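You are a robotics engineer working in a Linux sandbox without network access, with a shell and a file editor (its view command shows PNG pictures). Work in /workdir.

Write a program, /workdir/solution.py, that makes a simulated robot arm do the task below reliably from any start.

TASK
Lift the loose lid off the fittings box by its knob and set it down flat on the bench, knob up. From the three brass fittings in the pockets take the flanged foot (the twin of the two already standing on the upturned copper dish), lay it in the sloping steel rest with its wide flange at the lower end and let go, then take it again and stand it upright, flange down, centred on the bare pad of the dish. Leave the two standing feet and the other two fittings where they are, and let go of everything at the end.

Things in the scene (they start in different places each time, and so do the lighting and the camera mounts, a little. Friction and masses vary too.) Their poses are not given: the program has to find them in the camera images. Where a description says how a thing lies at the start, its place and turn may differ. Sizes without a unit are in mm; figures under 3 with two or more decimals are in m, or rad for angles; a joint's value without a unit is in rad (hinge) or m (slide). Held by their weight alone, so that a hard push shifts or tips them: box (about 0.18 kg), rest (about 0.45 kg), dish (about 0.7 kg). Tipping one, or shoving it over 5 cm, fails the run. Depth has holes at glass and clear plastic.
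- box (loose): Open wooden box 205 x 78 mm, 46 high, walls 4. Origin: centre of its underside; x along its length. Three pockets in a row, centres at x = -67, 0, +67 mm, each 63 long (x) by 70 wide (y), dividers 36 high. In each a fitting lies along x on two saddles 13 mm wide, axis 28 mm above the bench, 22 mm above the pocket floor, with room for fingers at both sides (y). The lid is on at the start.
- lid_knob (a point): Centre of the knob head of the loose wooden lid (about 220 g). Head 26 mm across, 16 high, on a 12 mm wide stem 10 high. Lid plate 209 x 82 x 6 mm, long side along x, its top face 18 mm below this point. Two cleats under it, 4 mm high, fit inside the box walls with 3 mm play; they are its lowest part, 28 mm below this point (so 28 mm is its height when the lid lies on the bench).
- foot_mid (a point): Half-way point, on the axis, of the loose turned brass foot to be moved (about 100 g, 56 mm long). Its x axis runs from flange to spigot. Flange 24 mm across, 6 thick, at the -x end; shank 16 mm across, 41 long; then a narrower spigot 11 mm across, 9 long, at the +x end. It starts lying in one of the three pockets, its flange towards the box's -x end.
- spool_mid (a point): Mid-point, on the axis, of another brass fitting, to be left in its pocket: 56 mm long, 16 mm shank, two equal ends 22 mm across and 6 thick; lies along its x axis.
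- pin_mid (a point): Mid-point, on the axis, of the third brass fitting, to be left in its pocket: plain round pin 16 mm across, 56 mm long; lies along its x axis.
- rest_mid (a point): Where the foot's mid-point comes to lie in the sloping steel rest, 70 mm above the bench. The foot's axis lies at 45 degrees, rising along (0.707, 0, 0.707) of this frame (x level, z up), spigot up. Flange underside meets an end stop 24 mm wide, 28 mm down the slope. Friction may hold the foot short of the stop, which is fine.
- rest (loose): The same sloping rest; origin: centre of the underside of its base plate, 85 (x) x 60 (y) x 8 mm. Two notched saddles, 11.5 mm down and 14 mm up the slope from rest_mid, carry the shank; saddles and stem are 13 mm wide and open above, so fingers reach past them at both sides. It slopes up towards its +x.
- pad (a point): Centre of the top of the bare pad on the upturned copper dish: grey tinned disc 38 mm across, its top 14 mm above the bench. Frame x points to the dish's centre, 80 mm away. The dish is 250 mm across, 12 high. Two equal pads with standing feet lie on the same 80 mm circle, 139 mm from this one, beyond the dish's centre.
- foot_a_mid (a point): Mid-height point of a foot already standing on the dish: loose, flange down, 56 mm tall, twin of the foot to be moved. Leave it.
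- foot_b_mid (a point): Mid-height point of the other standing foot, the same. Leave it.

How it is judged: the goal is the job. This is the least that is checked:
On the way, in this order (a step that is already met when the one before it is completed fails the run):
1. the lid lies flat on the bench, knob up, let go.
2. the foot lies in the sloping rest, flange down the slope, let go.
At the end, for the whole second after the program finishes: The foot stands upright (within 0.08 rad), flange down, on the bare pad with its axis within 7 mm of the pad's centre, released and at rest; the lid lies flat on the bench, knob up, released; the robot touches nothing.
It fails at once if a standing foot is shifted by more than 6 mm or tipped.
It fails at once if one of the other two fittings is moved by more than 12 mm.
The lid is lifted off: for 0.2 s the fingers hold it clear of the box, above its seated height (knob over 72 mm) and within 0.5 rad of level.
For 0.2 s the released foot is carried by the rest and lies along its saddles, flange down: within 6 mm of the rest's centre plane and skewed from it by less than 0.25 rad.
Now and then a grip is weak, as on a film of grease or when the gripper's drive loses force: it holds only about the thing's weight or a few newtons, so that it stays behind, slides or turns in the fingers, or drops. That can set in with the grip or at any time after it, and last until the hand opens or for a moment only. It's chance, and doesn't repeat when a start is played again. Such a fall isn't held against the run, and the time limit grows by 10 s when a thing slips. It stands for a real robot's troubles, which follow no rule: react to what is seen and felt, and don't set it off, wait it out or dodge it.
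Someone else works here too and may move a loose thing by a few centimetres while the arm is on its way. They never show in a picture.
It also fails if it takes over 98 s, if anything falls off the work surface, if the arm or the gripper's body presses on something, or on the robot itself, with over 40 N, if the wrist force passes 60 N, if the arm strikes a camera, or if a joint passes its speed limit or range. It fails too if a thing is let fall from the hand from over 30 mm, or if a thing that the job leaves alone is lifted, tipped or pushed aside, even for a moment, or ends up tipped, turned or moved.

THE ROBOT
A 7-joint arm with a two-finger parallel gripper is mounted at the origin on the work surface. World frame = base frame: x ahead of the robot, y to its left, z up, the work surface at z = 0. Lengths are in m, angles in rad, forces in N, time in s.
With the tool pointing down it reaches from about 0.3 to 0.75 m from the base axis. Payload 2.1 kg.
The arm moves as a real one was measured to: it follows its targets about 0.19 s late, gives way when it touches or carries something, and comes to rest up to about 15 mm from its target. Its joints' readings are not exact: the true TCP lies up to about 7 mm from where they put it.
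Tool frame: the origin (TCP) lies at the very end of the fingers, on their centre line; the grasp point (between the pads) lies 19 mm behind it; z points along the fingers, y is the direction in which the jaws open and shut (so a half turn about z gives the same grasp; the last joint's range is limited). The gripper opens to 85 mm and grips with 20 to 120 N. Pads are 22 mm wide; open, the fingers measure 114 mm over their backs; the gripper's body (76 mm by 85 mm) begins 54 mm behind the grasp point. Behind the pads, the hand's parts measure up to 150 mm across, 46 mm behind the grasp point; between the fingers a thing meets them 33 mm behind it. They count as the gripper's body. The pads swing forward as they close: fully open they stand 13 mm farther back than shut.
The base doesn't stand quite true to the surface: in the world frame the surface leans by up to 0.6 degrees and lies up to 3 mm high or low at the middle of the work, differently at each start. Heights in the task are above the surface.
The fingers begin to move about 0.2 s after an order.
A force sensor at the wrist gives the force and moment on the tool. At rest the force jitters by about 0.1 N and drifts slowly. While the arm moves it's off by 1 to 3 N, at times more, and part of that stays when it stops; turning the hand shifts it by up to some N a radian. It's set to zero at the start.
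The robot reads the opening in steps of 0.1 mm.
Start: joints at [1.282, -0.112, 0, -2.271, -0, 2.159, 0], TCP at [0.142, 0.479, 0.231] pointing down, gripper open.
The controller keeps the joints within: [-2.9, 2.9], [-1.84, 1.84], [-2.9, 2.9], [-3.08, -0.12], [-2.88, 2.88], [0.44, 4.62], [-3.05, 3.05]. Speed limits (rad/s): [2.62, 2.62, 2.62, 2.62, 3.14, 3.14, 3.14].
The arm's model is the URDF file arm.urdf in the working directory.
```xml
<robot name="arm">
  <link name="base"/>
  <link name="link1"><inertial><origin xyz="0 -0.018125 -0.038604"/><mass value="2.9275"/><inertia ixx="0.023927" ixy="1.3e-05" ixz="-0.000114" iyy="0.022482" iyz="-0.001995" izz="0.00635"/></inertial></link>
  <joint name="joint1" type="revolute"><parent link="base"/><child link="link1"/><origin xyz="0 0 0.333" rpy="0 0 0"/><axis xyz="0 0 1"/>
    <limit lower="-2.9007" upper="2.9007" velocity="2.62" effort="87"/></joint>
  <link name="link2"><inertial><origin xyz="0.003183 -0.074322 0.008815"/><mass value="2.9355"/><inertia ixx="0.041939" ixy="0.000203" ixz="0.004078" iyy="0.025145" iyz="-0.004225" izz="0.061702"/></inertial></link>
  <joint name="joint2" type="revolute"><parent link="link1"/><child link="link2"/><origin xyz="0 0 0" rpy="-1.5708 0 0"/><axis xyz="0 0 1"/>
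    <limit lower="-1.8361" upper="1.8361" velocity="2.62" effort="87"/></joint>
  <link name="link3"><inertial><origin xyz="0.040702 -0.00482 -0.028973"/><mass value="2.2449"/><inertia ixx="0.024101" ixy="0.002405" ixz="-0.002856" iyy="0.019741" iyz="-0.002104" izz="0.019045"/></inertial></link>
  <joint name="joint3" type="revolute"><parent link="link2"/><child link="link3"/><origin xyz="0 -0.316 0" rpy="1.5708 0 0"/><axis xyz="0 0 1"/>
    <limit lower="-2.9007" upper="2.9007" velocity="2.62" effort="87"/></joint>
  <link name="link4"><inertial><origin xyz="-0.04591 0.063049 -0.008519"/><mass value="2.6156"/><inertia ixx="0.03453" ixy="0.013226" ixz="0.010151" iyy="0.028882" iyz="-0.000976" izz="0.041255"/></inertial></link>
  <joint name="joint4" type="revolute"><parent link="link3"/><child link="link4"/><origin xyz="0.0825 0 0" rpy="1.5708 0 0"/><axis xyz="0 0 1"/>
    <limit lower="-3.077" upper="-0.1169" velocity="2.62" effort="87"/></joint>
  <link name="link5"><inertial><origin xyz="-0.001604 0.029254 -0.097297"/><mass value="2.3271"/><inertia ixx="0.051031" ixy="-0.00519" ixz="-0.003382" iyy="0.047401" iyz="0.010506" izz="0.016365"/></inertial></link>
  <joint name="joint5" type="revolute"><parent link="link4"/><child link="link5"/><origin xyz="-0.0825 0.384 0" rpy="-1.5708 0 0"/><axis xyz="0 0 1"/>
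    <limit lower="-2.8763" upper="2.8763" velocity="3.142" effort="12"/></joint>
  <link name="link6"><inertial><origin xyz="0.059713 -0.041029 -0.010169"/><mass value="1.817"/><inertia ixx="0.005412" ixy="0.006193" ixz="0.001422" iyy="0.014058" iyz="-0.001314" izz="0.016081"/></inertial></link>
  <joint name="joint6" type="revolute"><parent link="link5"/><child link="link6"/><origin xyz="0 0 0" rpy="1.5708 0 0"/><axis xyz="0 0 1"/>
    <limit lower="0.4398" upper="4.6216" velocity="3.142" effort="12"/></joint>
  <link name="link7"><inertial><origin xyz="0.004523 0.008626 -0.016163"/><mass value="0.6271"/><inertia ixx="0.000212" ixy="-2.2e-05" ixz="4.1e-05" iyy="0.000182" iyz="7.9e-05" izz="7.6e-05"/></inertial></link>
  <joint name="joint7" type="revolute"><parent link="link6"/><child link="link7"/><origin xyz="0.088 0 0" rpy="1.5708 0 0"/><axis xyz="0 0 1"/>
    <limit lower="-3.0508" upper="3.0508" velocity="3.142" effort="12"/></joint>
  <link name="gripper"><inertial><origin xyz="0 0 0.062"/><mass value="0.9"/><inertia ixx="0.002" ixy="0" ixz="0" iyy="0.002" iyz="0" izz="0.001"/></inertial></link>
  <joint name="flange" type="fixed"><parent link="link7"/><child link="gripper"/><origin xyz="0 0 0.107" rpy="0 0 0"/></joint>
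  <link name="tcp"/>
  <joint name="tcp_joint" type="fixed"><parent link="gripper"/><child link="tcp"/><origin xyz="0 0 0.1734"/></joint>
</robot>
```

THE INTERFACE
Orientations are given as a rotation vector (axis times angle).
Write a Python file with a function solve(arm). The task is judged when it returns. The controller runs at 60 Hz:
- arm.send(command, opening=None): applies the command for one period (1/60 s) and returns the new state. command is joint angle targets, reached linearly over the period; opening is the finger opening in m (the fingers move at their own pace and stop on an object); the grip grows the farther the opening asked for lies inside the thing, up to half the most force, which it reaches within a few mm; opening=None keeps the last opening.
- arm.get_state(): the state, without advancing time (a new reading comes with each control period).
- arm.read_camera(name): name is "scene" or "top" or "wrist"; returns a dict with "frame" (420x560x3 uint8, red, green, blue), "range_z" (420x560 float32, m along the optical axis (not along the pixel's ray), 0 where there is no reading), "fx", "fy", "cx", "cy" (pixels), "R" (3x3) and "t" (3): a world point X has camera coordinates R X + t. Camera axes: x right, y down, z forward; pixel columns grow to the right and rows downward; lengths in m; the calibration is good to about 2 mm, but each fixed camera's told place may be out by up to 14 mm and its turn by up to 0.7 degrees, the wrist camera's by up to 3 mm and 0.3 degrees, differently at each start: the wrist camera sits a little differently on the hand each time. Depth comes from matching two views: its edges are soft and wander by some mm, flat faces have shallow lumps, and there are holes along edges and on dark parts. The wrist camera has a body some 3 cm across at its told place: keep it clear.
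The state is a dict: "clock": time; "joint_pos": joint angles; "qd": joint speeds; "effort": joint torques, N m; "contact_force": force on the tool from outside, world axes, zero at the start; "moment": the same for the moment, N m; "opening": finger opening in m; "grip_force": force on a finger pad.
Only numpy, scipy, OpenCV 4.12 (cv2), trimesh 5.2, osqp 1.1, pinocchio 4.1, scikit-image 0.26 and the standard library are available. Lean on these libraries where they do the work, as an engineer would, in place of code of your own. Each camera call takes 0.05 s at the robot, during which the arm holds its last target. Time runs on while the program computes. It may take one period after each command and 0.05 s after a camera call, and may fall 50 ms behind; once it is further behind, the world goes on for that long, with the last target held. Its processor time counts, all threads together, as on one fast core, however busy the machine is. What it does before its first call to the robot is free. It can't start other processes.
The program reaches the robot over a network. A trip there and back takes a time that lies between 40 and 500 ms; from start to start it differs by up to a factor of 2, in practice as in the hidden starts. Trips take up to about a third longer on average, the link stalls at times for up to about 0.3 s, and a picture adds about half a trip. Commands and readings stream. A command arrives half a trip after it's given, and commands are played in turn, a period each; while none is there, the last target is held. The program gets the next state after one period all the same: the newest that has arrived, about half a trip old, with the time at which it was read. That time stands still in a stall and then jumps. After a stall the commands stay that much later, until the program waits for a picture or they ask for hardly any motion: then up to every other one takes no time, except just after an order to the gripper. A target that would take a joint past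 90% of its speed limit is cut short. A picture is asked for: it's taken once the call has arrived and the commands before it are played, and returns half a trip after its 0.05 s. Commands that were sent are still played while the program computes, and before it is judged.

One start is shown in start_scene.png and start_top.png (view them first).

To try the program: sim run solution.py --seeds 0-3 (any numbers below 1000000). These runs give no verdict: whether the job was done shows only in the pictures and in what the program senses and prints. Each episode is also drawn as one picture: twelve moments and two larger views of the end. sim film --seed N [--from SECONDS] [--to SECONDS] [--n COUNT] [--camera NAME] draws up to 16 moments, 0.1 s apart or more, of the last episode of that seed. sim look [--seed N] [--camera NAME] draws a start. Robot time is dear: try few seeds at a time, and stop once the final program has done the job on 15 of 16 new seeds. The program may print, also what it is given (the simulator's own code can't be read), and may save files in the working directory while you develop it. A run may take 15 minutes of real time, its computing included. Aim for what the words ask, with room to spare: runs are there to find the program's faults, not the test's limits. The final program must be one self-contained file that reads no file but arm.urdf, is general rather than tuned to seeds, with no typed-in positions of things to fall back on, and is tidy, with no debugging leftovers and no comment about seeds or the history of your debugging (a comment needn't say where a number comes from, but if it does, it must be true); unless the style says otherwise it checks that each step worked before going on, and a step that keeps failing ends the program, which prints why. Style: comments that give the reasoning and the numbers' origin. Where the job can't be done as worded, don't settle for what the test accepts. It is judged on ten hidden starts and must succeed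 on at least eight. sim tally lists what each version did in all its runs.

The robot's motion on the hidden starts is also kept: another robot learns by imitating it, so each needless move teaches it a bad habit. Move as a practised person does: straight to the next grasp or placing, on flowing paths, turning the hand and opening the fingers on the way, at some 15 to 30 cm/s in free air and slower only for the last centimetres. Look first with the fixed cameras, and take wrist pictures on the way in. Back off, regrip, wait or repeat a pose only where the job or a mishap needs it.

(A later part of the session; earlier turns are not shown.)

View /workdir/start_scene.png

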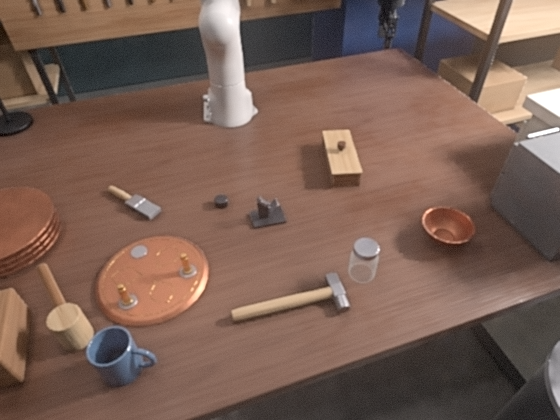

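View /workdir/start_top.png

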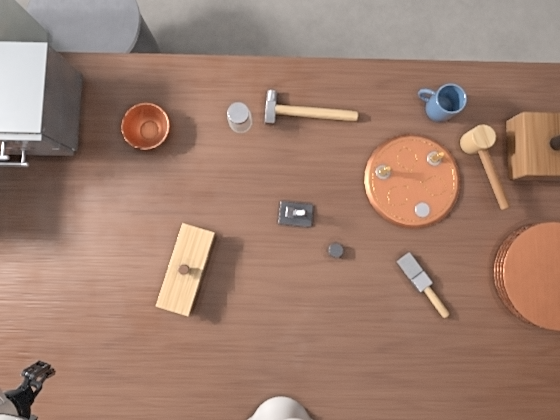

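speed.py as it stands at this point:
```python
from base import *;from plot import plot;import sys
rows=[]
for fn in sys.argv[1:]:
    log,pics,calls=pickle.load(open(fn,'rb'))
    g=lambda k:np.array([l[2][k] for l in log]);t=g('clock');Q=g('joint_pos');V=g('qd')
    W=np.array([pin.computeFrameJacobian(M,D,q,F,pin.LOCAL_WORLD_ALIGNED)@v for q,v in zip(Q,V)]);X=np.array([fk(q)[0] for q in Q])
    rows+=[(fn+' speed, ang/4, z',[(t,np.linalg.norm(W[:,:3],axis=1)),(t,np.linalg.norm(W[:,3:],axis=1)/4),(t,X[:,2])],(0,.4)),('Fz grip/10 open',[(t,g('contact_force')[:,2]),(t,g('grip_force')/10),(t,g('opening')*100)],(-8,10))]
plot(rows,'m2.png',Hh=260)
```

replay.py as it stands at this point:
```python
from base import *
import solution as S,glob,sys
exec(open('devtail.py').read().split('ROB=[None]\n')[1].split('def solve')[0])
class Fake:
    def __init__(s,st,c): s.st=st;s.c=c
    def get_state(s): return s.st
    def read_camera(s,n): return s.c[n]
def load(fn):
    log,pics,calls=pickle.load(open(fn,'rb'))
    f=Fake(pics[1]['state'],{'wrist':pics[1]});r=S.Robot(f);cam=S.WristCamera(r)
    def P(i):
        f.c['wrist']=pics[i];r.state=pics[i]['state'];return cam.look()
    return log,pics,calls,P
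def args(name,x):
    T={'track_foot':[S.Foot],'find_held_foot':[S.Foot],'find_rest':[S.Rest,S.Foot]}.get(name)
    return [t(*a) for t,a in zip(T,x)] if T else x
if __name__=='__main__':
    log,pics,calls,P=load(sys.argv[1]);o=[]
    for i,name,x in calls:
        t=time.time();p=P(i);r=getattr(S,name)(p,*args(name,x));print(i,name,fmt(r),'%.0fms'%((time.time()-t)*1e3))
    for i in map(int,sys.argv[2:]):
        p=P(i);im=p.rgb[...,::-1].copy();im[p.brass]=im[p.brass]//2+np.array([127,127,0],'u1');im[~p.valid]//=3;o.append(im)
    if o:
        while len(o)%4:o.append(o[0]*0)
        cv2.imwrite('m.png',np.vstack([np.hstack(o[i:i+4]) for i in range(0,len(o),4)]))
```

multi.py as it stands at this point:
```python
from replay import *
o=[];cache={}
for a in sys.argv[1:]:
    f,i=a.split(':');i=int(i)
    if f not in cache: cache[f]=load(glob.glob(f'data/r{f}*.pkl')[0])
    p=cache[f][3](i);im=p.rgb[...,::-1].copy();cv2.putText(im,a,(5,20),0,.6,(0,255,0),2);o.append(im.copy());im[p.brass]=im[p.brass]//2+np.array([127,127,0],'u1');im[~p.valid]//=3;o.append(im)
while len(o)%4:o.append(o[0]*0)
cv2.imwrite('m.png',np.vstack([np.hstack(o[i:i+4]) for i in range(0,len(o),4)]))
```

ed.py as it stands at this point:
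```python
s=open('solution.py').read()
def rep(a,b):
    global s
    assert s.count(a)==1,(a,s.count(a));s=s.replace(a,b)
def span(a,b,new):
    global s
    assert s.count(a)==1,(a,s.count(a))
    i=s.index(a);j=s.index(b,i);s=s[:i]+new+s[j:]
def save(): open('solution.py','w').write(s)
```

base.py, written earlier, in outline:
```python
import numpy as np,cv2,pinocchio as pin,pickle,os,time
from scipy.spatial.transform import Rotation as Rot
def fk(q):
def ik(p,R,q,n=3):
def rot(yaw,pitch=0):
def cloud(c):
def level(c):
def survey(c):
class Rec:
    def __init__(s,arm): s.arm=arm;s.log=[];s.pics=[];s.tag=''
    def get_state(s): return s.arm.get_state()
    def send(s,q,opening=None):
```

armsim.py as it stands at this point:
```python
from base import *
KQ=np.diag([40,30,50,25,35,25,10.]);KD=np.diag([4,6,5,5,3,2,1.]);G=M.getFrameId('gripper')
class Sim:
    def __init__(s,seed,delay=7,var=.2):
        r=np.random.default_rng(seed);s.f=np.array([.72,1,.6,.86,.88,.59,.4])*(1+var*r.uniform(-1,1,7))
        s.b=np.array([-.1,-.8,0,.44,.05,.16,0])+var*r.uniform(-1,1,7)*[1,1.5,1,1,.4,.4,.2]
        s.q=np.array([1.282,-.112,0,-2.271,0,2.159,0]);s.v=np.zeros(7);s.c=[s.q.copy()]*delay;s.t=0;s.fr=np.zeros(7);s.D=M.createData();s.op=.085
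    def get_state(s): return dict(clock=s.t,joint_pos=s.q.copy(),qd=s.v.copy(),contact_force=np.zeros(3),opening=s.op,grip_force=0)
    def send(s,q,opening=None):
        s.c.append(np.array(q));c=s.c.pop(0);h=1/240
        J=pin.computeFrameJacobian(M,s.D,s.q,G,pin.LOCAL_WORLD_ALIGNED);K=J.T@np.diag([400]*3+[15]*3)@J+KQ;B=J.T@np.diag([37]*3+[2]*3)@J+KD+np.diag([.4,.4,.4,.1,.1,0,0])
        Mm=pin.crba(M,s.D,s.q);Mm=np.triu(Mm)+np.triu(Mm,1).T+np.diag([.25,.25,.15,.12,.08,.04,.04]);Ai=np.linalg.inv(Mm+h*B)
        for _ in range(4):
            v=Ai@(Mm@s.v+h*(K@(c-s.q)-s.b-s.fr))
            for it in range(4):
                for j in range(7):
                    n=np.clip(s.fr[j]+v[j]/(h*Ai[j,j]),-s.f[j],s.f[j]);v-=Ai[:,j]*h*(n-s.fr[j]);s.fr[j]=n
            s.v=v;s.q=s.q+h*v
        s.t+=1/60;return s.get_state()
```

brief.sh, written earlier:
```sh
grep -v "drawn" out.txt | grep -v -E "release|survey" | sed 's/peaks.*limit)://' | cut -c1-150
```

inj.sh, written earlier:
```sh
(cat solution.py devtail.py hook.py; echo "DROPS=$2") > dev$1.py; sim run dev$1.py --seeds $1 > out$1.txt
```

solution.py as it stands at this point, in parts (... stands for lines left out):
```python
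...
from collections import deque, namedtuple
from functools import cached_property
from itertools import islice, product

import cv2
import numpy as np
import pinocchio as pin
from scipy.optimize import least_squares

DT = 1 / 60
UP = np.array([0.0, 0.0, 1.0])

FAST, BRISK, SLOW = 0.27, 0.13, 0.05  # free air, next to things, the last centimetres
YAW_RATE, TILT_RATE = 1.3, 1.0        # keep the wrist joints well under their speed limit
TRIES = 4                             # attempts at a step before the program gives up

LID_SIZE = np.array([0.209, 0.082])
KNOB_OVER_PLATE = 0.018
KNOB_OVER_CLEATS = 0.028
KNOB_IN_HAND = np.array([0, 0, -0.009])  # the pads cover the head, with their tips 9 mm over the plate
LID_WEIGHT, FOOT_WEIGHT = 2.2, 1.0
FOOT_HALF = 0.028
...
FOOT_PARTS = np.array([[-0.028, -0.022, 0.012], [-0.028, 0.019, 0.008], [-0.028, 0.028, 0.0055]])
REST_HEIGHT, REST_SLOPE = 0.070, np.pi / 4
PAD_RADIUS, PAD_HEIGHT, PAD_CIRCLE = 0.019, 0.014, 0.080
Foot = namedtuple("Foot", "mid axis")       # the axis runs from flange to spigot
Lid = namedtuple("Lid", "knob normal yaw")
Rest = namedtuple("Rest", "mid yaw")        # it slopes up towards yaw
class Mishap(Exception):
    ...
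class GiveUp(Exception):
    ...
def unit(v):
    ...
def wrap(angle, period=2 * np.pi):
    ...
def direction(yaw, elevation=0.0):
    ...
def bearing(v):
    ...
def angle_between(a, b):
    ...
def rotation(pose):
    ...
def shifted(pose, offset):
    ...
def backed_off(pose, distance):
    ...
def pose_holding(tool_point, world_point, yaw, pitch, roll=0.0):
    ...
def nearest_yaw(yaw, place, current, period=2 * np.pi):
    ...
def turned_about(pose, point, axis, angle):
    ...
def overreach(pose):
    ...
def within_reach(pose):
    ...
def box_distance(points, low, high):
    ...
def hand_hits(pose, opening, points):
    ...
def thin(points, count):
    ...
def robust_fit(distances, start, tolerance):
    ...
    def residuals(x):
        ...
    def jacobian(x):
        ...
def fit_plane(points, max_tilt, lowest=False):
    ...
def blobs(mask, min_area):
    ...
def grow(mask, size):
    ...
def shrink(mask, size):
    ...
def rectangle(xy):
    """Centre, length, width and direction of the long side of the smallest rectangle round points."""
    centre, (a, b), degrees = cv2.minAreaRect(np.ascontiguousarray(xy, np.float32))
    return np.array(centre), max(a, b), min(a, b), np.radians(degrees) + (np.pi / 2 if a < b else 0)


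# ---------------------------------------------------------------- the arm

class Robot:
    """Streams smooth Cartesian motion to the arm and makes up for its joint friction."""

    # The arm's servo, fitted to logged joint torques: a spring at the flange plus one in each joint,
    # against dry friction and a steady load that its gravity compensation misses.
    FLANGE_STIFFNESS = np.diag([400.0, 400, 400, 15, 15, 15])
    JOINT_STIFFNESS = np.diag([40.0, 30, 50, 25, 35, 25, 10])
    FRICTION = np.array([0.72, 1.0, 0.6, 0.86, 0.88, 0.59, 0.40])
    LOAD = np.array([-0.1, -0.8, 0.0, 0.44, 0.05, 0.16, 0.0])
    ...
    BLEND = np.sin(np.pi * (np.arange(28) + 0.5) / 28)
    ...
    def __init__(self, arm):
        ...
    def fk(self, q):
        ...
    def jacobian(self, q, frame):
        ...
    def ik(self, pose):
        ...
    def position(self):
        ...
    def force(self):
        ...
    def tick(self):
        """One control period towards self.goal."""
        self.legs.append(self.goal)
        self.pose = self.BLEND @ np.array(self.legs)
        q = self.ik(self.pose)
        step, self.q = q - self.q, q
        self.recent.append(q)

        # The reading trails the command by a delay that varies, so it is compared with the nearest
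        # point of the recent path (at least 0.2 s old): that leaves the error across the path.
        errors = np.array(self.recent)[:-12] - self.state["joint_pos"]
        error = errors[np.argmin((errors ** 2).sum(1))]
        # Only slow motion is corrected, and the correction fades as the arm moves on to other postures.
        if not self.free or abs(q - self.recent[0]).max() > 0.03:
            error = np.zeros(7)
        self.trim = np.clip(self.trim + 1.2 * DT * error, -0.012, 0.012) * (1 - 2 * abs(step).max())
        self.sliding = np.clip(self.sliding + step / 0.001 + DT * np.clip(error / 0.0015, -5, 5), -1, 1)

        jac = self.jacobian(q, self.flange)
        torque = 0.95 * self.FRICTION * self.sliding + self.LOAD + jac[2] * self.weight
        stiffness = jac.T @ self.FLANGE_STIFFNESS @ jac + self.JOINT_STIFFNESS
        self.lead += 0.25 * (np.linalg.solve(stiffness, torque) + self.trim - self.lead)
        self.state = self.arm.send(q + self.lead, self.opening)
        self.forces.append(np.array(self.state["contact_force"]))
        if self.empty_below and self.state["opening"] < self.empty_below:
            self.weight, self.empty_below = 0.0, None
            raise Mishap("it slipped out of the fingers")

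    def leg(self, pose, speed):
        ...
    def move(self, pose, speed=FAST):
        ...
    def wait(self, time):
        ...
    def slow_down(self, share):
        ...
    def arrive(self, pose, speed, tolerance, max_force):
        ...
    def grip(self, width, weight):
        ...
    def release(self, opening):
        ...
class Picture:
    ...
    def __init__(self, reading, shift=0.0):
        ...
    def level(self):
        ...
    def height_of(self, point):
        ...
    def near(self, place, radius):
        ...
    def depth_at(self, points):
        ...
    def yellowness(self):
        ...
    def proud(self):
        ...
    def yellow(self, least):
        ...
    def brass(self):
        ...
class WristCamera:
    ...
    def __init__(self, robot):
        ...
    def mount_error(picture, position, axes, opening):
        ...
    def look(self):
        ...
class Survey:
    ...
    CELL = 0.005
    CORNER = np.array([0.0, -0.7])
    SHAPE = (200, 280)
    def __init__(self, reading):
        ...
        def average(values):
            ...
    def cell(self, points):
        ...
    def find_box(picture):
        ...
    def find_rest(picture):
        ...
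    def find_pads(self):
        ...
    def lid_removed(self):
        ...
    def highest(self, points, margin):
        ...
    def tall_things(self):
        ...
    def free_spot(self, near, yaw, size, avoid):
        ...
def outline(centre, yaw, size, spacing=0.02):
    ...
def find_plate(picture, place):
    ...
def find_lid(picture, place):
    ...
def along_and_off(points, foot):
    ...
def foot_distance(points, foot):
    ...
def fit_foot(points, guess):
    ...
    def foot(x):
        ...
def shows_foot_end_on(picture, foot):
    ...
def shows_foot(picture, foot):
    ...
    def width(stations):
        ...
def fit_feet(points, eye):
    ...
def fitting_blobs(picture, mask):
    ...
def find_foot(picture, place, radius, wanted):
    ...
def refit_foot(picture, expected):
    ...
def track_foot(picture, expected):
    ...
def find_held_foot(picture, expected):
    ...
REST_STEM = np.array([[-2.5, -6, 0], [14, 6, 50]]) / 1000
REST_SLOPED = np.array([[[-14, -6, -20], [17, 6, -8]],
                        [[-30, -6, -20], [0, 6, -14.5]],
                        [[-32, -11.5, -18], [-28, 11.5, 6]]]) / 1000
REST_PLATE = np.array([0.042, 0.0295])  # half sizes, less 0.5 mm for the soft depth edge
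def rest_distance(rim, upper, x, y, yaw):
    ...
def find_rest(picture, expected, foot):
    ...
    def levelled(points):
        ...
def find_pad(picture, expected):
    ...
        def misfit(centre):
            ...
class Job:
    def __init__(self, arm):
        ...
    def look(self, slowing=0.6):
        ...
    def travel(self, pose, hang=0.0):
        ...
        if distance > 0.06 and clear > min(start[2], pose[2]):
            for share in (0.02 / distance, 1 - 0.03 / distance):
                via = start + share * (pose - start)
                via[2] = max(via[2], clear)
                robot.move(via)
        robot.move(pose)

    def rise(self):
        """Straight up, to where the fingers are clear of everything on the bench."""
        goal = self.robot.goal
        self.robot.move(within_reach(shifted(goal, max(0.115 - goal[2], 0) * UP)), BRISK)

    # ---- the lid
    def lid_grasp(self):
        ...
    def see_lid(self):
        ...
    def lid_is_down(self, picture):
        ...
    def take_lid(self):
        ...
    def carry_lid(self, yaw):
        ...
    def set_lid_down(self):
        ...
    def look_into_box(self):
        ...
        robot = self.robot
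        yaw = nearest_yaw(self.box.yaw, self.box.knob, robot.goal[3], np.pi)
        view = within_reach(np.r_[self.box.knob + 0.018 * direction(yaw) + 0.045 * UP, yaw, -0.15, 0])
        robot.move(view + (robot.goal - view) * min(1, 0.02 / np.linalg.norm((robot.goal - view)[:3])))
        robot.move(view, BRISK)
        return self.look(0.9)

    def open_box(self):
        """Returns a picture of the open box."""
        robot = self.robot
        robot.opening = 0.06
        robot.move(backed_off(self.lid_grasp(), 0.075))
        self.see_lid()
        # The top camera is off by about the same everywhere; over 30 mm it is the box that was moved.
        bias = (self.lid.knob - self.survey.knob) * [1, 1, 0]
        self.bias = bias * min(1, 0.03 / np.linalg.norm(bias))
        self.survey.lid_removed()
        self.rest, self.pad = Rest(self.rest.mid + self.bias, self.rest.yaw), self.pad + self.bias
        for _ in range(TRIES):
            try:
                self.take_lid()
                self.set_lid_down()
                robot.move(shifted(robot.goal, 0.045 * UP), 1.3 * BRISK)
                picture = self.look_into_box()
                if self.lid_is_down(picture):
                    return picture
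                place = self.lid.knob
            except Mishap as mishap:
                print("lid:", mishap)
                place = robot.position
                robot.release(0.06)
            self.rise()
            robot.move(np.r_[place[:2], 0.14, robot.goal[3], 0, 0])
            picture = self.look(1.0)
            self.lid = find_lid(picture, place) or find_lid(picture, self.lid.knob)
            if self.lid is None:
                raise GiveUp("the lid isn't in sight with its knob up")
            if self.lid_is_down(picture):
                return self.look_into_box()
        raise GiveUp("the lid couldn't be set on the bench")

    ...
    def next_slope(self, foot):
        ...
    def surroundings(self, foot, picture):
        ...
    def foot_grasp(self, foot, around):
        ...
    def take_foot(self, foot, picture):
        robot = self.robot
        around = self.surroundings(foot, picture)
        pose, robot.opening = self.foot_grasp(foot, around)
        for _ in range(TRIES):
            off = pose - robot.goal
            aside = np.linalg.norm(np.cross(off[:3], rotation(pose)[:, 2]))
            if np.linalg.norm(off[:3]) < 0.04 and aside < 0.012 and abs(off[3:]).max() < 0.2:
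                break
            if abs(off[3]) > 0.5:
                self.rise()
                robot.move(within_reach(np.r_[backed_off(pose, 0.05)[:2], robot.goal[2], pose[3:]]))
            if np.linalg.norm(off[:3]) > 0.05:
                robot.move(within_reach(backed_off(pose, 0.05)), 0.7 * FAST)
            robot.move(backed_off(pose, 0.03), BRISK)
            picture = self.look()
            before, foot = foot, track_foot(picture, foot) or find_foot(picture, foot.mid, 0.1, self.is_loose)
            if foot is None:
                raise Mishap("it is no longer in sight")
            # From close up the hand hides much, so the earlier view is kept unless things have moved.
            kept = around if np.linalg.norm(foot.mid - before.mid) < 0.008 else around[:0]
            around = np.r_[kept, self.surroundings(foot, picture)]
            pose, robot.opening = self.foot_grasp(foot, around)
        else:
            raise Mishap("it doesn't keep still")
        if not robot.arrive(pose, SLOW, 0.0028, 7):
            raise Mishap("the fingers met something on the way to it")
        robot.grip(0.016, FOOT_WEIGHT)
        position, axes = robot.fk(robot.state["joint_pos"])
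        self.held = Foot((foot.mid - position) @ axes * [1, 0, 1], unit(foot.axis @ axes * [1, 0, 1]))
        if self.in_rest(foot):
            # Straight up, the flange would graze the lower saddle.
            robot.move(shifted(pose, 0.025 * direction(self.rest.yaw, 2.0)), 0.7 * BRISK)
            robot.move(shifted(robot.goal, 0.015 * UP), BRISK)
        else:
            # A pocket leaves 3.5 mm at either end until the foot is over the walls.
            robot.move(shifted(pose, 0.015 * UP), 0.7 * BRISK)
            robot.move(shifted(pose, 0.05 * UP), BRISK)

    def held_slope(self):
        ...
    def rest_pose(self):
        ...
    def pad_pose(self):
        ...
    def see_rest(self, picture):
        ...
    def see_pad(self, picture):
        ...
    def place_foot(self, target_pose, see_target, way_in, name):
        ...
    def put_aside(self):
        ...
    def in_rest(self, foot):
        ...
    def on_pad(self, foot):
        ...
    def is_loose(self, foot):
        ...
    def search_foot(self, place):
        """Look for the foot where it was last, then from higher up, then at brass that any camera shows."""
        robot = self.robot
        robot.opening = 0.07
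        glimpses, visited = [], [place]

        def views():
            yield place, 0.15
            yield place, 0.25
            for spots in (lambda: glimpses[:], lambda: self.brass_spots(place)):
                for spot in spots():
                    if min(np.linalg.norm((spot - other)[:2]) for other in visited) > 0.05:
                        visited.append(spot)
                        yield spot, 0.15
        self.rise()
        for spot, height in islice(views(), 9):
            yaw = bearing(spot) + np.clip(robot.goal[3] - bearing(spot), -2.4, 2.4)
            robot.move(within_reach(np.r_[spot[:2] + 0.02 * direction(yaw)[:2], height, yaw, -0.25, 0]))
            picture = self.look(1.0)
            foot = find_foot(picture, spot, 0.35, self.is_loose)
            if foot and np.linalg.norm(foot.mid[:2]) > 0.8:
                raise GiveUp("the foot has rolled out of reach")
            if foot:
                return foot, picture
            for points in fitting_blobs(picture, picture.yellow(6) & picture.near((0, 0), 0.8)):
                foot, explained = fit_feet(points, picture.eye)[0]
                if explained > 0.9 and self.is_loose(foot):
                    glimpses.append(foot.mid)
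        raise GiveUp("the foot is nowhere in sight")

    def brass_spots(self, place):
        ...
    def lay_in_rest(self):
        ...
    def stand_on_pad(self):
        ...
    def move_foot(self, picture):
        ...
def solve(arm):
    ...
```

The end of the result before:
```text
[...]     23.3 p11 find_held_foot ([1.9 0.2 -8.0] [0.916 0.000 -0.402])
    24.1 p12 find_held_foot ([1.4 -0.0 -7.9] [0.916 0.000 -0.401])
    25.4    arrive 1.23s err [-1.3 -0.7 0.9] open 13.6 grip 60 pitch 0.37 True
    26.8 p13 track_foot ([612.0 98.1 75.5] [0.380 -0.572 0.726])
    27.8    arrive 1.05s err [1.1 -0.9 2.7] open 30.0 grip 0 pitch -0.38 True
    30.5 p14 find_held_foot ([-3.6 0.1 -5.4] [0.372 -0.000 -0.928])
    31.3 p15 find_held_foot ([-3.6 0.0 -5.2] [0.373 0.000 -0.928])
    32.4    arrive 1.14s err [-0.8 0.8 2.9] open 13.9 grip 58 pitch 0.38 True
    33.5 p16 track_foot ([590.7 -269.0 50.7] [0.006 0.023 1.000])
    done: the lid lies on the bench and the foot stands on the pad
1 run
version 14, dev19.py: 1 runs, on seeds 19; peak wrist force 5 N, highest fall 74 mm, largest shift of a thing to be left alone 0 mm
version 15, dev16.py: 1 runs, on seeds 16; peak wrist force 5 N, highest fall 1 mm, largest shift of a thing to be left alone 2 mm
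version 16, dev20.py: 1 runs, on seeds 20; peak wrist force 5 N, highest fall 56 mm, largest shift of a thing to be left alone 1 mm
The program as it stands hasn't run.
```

```bash
cd /workdir; python3 speed.py data/r455*.pkl data/r592*.pkl; sh inj.sh 19 "{1:(.022,.35,.006)}" & sh inj.sh 21 "{1:(.029,.35,.006)}" & wait; cat out19.txt out21.txt > out.txt; sh brief.sh | grep -E "seed|lid|wrist|done|stop"; sim tally | tail -3
```

View /workdir/m2.png

```text
seed 19: ran (8.72 s)
   {'wrist_N': 4.88, 'joint_speed': 0.29}
    2.0 p2 find_lid ([503.7 338.3 75.8] [-0.018 -0.001 1.000] 2.908)
    2.8 p3 find_lid ([503.3 337.5 75.6] [-0.016 0.000 1.000] 2.894)
    lid: it slipped out of the fingers
    7.2 p4 find_lid None
    7.2 p4 find_lid None
    stopped: the lid isn't in sight with its knob up
seed 21: ran (30.75 s)
   {'wrist_N': 4.73, 'joint_speed': 0.58}
    2.3 p2 find_lid ([550.9 273.2 76.1] [-0.004 0.010 1.000] 3.049)
    3.1 p3 find_lid ([550.9 272.2 75.6] [-0.005 0.007 1.000] 3.053)
    lid: it slipped out of the fingers
    7.6 p4 find_lid ([555.5 299.4 76.4] [-0.007 0.012 1.000] 3.046)
    8.8 p5 find_lid ([552.6 298.1 75.7] [-0.006 0.009 1.000] 3.064)
    done: the lid lies on the bench and the foot stands on the pad
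version 17, dev19.py: 1 runs, on seeds 19; peak wrist force 5 N, highest fall 6 mm, largest shift of a thing to be left alone 0 mm
version 18, dev21.py: 1 runs, on seeds 21; peak wrist force 5 N, highest fall 12 mm, largest shift of a thing to be left alone 0 mm
The program as it stands hasn't run.
```

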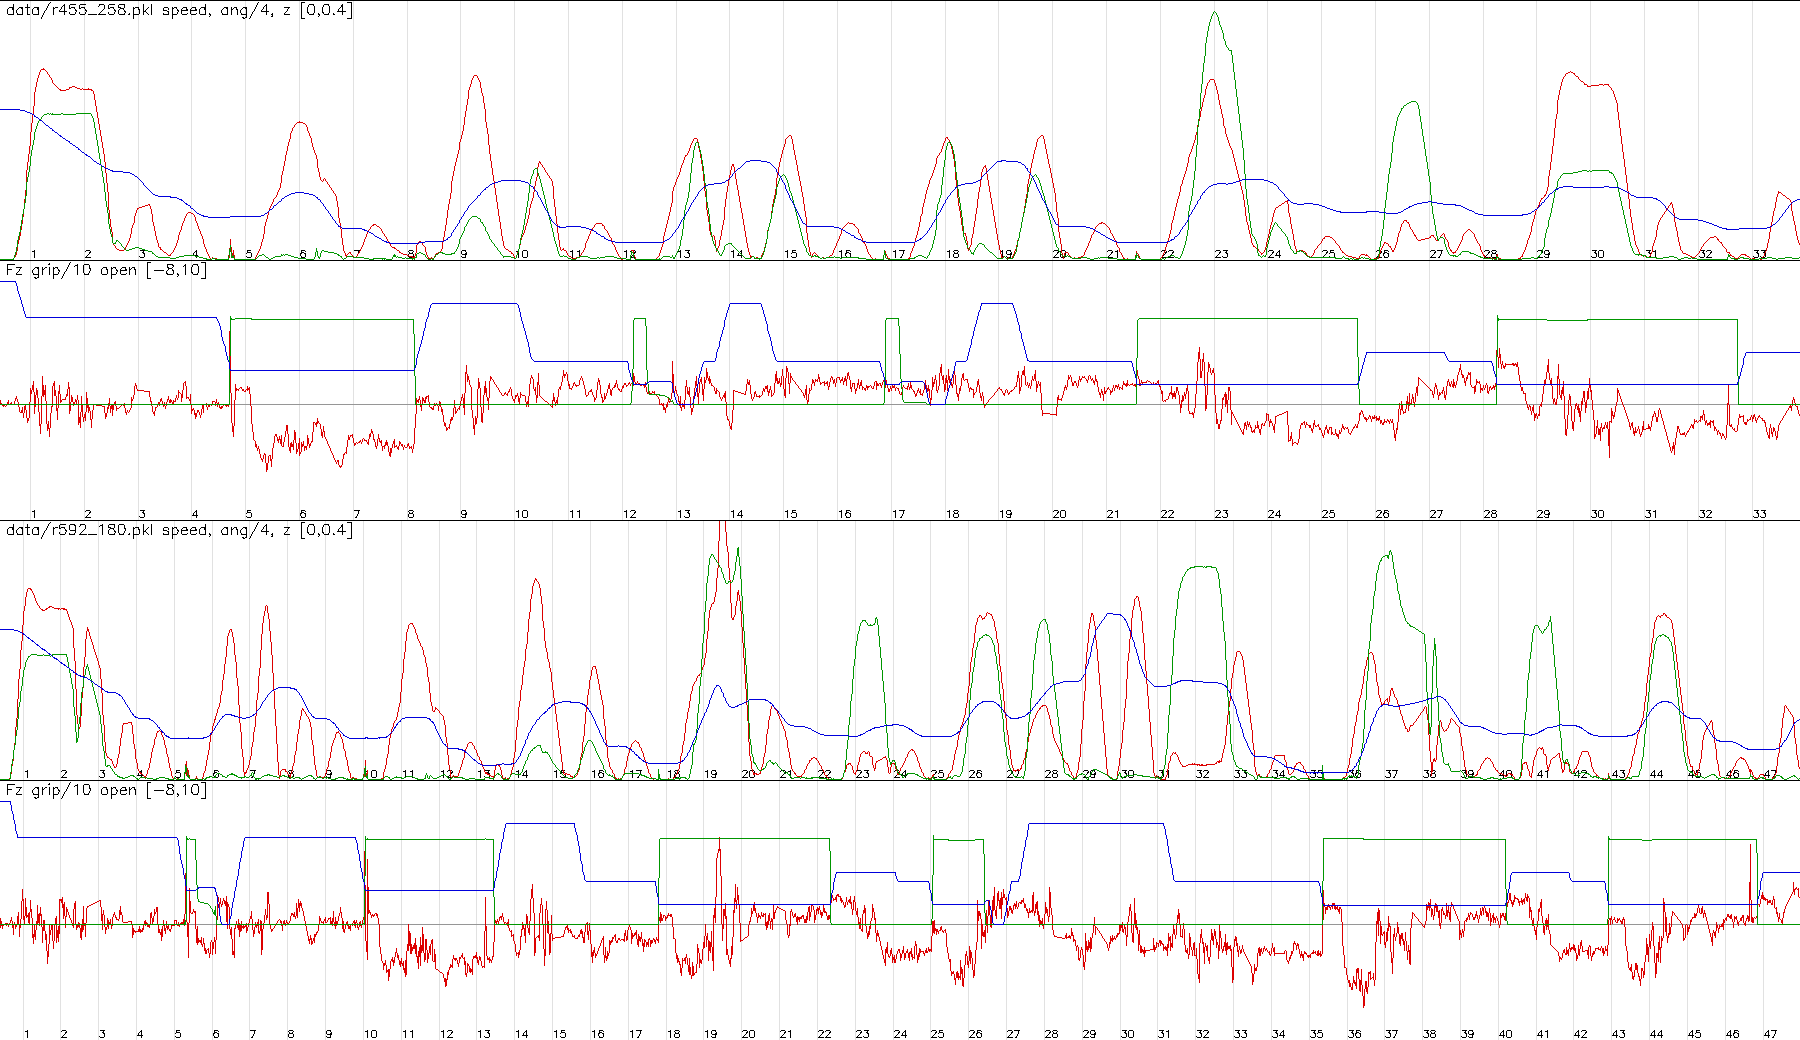

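```bash
cd /workdir; python3 - <<'E'
from replay import *
log,pics,calls,P=load('data/r592_180.pkl')
for l in log[::4]:
    if 18.3<l[2]['clock']<20.2: print('%.2f'%l[2]['clock'],l[0].round(2),l[3].round(3),(fk(l[0])[0]-l[3][:3]).round(3))
E
python3 multi.py 509:4
```

View /workdir/m.png

```text
18.36 [ 0.22  0.82 -0.02 -1.32  0.14  1.9   0.45] [ 0.66   0.168  0.051 -0.294 -0.261  0.   ] [-0.005 -0.001  0.008]
18.43 [ 0.22  0.81 -0.02 -1.32  0.13  1.89  0.45] [ 0.66   0.168  0.059 -0.295 -0.261  0.   ] [-0.005 -0.002  0.008]
18.48 [ 0.22  0.78 -0.02 -1.34  0.13  1.88  0.46] [ 0.659  0.167  0.069 -0.301 -0.257  0.   ] [-0.006 -0.002  0.008]
18.56 [ 0.22  0.75 -0.02 -1.37  0.14  1.9   0.47] [ 0.657  0.164  0.079 -0.315 -0.25   0.   ] [-0.004 -0.     0.007]
18.62 [ 0.22  0.71 -0.03 -1.42  0.15  1.93  0.48] [ 0.654  0.16   0.09  -0.34  -0.237  0.   ] [-0.002  0.001  0.006]
18.69 [ 0.22  0.65 -0.04 -1.5   0.16  1.98  0.51] [ 0.648  0.153  0.099 -0.379 -0.215  0.   ] [-0.002  0.002  0.006]
18.76 [ 0.23  0.58 -0.05 -1.59  0.16  2.03  0.55] [ 0.641  0.144  0.107 -0.434 -0.187  0.   ] [-0.002  0.002  0.006]
18.82 [ 0.23  0.51 -0.07 -1.7   0.14  2.1   0.61] [ 0.632  0.132  0.112 -0.499 -0.151  0.   ] [-0.001 -0.     0.005]
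18.89 [ 0.24  0.45 -0.08 -1.8   0.12  2.18  0.68] [ 0.621  0.119  0.114 -0.573 -0.112  0.   ] [-0.001 -0.002  0.005]
18.96 [ 0.25  0.39 -0.1  -1.9   0.1   2.26  0.76] [ 0.611  0.105  0.115 -0.652 -0.07   0.   ] [-0.001 -0.002  0.006]
19.02 [ 0.27  0.33 -0.13 -2.    0.06  2.33  0.84] [ 0.6    0.092  0.115 -0.731 -0.027  0.   ] [-0.002 -0.002  0.006]
19.09 [ 0.28  0.28 -0.15 -2.08  0.02  2.39  0.94] [ 0.589  0.078  0.116 -0.811  0.015  0.   ] [-0.002 -0.002  0.006]
19.16 [ 0.29  0.24 -0.17 -2.15 -0.03  2.44  1.05] [ 0.578  0.064  0.116 -0.89   0.058  0.   ] [-0.002 -0.001  0.006]
19.23 [ 0.31  0.2  -0.19 -2.21 -0.1   2.48  1.17] [ 0.567  0.05   0.116 -0.97   0.1    0.   ] [-0.001 -0.001  0.006]
19.29 [ 0.32  0.17 -0.21 -2.26 -0.17  2.5   1.29] [ 0.556  0.036  0.117 -1.049  0.143  0.   ] [-0.001  0.001  0.006]
19.36 [ 0.32  0.14 -0.23 -2.31 -0.24  2.51  1.41] [ 0.545  0.022  0.117 -1.129  0.185  0.   ] [0.001 0.002 0.006]
19.43 [ 0.32  0.12 -0.24 -2.34 -0.32  2.51  1.53] [ 0.534  0.008  0.118 -1.208  0.228  0.   ] [0.002 0.004 0.006]
19.49 [ 0.32  0.09 -0.24 -2.36 -0.39  2.48  1.65] [ 0.523 -0.006  0.118 -1.288  0.27   0.   ] [0.    0.003 0.007]
19.56 [ 0.3   0.07 -0.24 -2.38 -0.46  2.46  1.77] [ 0.512 -0.019  0.118 -1.367  0.313  0.   ] [0.    0.002 0.007]
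19.62 [ 0.29  0.06 -0.23 -2.4  -0.52  2.43  1.89] [ 0.501 -0.033  0.119 -1.446  0.355  0.   ] [0.    0.002 0.007]
19.69 [ 0.27  0.04 -0.21 -2.41 -0.58  2.38  2.01] [ 0.49  -0.046  0.12  -1.522  0.396  0.   ] [-0.002  0.001  0.007]
19.76 [ 0.25  0.04 -0.2  -2.42 -0.62  2.33  2.11] [ 0.481 -0.058  0.121 -1.587  0.43   0.   ] [-0.004 -0.003  0.008]
19.82 [ 0.24  0.03 -0.2  -2.42 -0.64  2.3   2.16] [ 0.474 -0.066  0.122 -1.637  0.457  0.   ] [-0.004 -0.003  0.008]
19.89 [ 0.24  0.03 -0.19 -2.42 -0.65  2.28  2.19] [ 0.47  -0.072  0.123 -1.669  0.474  0.   ] [-0.003 -0.003  0.008]
19.96 [ 0.23  0.04 -0.19 -2.41 -0.65  2.26  2.21] [ 0.468 -0.075  0.124 -1.685  0.483  0.   ] [-0.001 -0.003  0.009]
```

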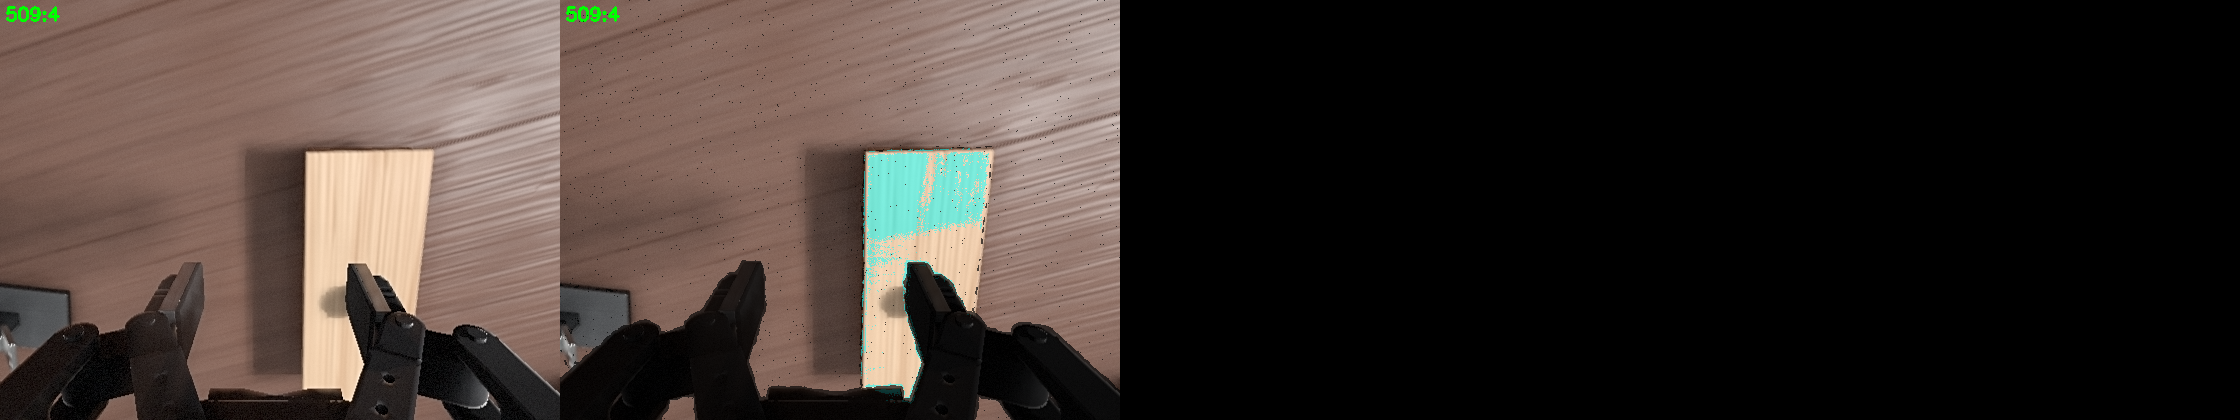

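```bash
cd /workdir; python3 - <<'E'
from ed import *
rep('''    FRICTION = np''','''    FLANGE_DAMPING = np.diag([37.0, 37, 37, 2, 2, 2])
    JOINT_DAMPING = np.diag([4.0, 6, 5, 5, 3, 2, 1])
    FRICTION = np''')
rep("a spring at the flange plus one in each joint,","a damped spring at the flange and one in each joint,")
span("        torque = 0.95","        self.state = self.arm.send",'''        stiffness = jac.T @ self.FLANGE_STIFFNESS @ jac + self.JOINT_STIFFNESS
        damping = jac.T @ self.FLANGE_DAMPING @ jac + self.JOINT_DAMPING
        torque = 0.95 * self.FRICTION * self.sliding + self.LOAD + jac[2] * self.weight
        # The damping delays some directions more than others, which would bow a fast move by centimetres.
        torque += PP[1]*(damping - PP[0] * stiffness) @ step / DT
        self.lead += 0.25 * (np.linalg.solve(stiffness, torque) + self.trim - self.lead)
''')
rep("DT = 1 / 60\n","DT = 1 / 60\nPP=[0,0]\n")
span("            self.rise()\n            robot.move(np.r_[place[:2], 0.14","                return self.look_into_box()",'''            if self.lid_is_down(self.search_lid(place)):
''')
rep("    def open_box(self)",'''    def search_lid(self, place):
        """Find the lid near a place or where it was last seen, and return the picture."""
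        self.rise()
        for spot, height in ((place, 0.14), (self.lid.knob, 0.2)):
            picture = self.look_down_on(spot, height)
            lid = find_lid(picture, place) or find_lid(picture, self.lid.knob)
            if lid:
                self.lid = lid
                return picture
        raise GiveUp("the lid isn't in sight with its knob up")

    def open_box(self)''')
rep('''            yaw = bearing(spot) + np.clip(robot.goal[3] - bearing(spot), -2.4, 2.4)
            robot.move(within_reach(np.r_[spot[:2] + 0.02 * direction(yaw)[:2], height, yaw, -0.25, 0]))
            picture = self.look(1.0)
''','''            picture = self.look_down_on(spot, height)
''')
rep("    def rise(self)",'''    def look_down_on(self, spot, height):
        """A picture with the spot in its middle, clear of the fingers."""
        yaw = bearing(spot) + np.clip(self.robot.goal[3] - bearing(spot), -2.4, 2.4)
        self.robot.move(within_reach(np.r_[spot[:2] + 0.02 * direction(yaw)[:2], height, yaw, -0.25, 0]))
        return self.look(1.3)

    def rise(self)''')
rep("TRIES = 4 ","TRIES = 5 ")
save()
E
cat > t16.py <<'E'
from base import *
import solution as S
from armsim import Sim
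for pp in([0,0],[.12,1],[.15,1],[.18,1]):
    S.PP[:]=pp;a=Sim(0,7,.05);r=S.Robot(a);L=[];o=r.tick
    def tick(): o();L.append(np.r_[r.position,r.pose[:3],fk(a.c[-1])[0],abs(a.v).max()])
    r.tick=tick;out=[]
    for path in([[.62,.37,.13,0,0,0]],[[.66,.17,.07,-.3,-.26,0]],[[.64,.15,.115,-.4,-.2,0],[.47,-.07,.125,-1.7,.48,0]],[[.47,-.07,.11,-1.7,-.38,0]],[[.64,-.3,.11,-1.7,.38,0]]):
        L.clear()
        for p in path:r.move(np.array(p))
        r.wait(1.2);A=np.array(L);d=np.linalg.norm(A[:,None,:3]-A[None,:,3:6],axis=2).min(1)
        out.append('dev %.0f v %.2f cmdv %.2f qd %.1f'%(d.max()*1e3,np.linalg.norm(np.diff(A[:,:3],axis=0),axis=1).max()*60,np.linalg.norm(np.diff(A[:,6:9],axis=0),axis=1).max()*60,A[:,9].max()))
    print(pp,' | '.join(out))
E
python3 t16.py
```

```text
[0, 0] dev 10 v 0.30 cmdv 0.27 qd 0.8 | dev 8 v 0.31 cmdv 0.27 qd 0.5 | dev 20 v 0.32 cmdv 0.34 qd 1.8 | dev 6 v 0.04 cmdv 0.10 qd 1.6 | dev 9 v 0.27 cmdv 0.28 qd 0.9
[0.12, 1] dev 7 v 0.30 cmdv 0.28 qd 0.8 | dev 8 v 0.30 cmdv 0.27 qd 0.5 | dev 6 v 0.30 cmdv 0.32 qd 1.8 | dev 6 v 0.03 cmdv 0.11 qd 1.6 | dev 5 v 0.28 cmdv 0.28 qd 0.8
[0.15, 1] dev 6 v 0.29 cmdv 0.28 qd 0.8 | dev 7 v 0.30 cmdv 0.27 qd 0.5 | dev 7 v 0.29 cmdv 0.30 qd 1.8 | dev 6 v 0.03 cmdv 0.11 qd 1.6 | dev 4 v 0.28 cmdv 0.28 qd 0.8
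[0.18, 1] dev 6 v 0.30 cmdv 0.28 qd 0.8 | dev 7 v 0.30 cmdv 0.27 qd 0.5 | dev 8 v 0.29 cmdv 0.32 qd 1.8 | dev 6 v 0.03 cmdv 0.10 qd 1.6 | dev 4 v 0.27 cmdv 0.28 qd 0.8
```

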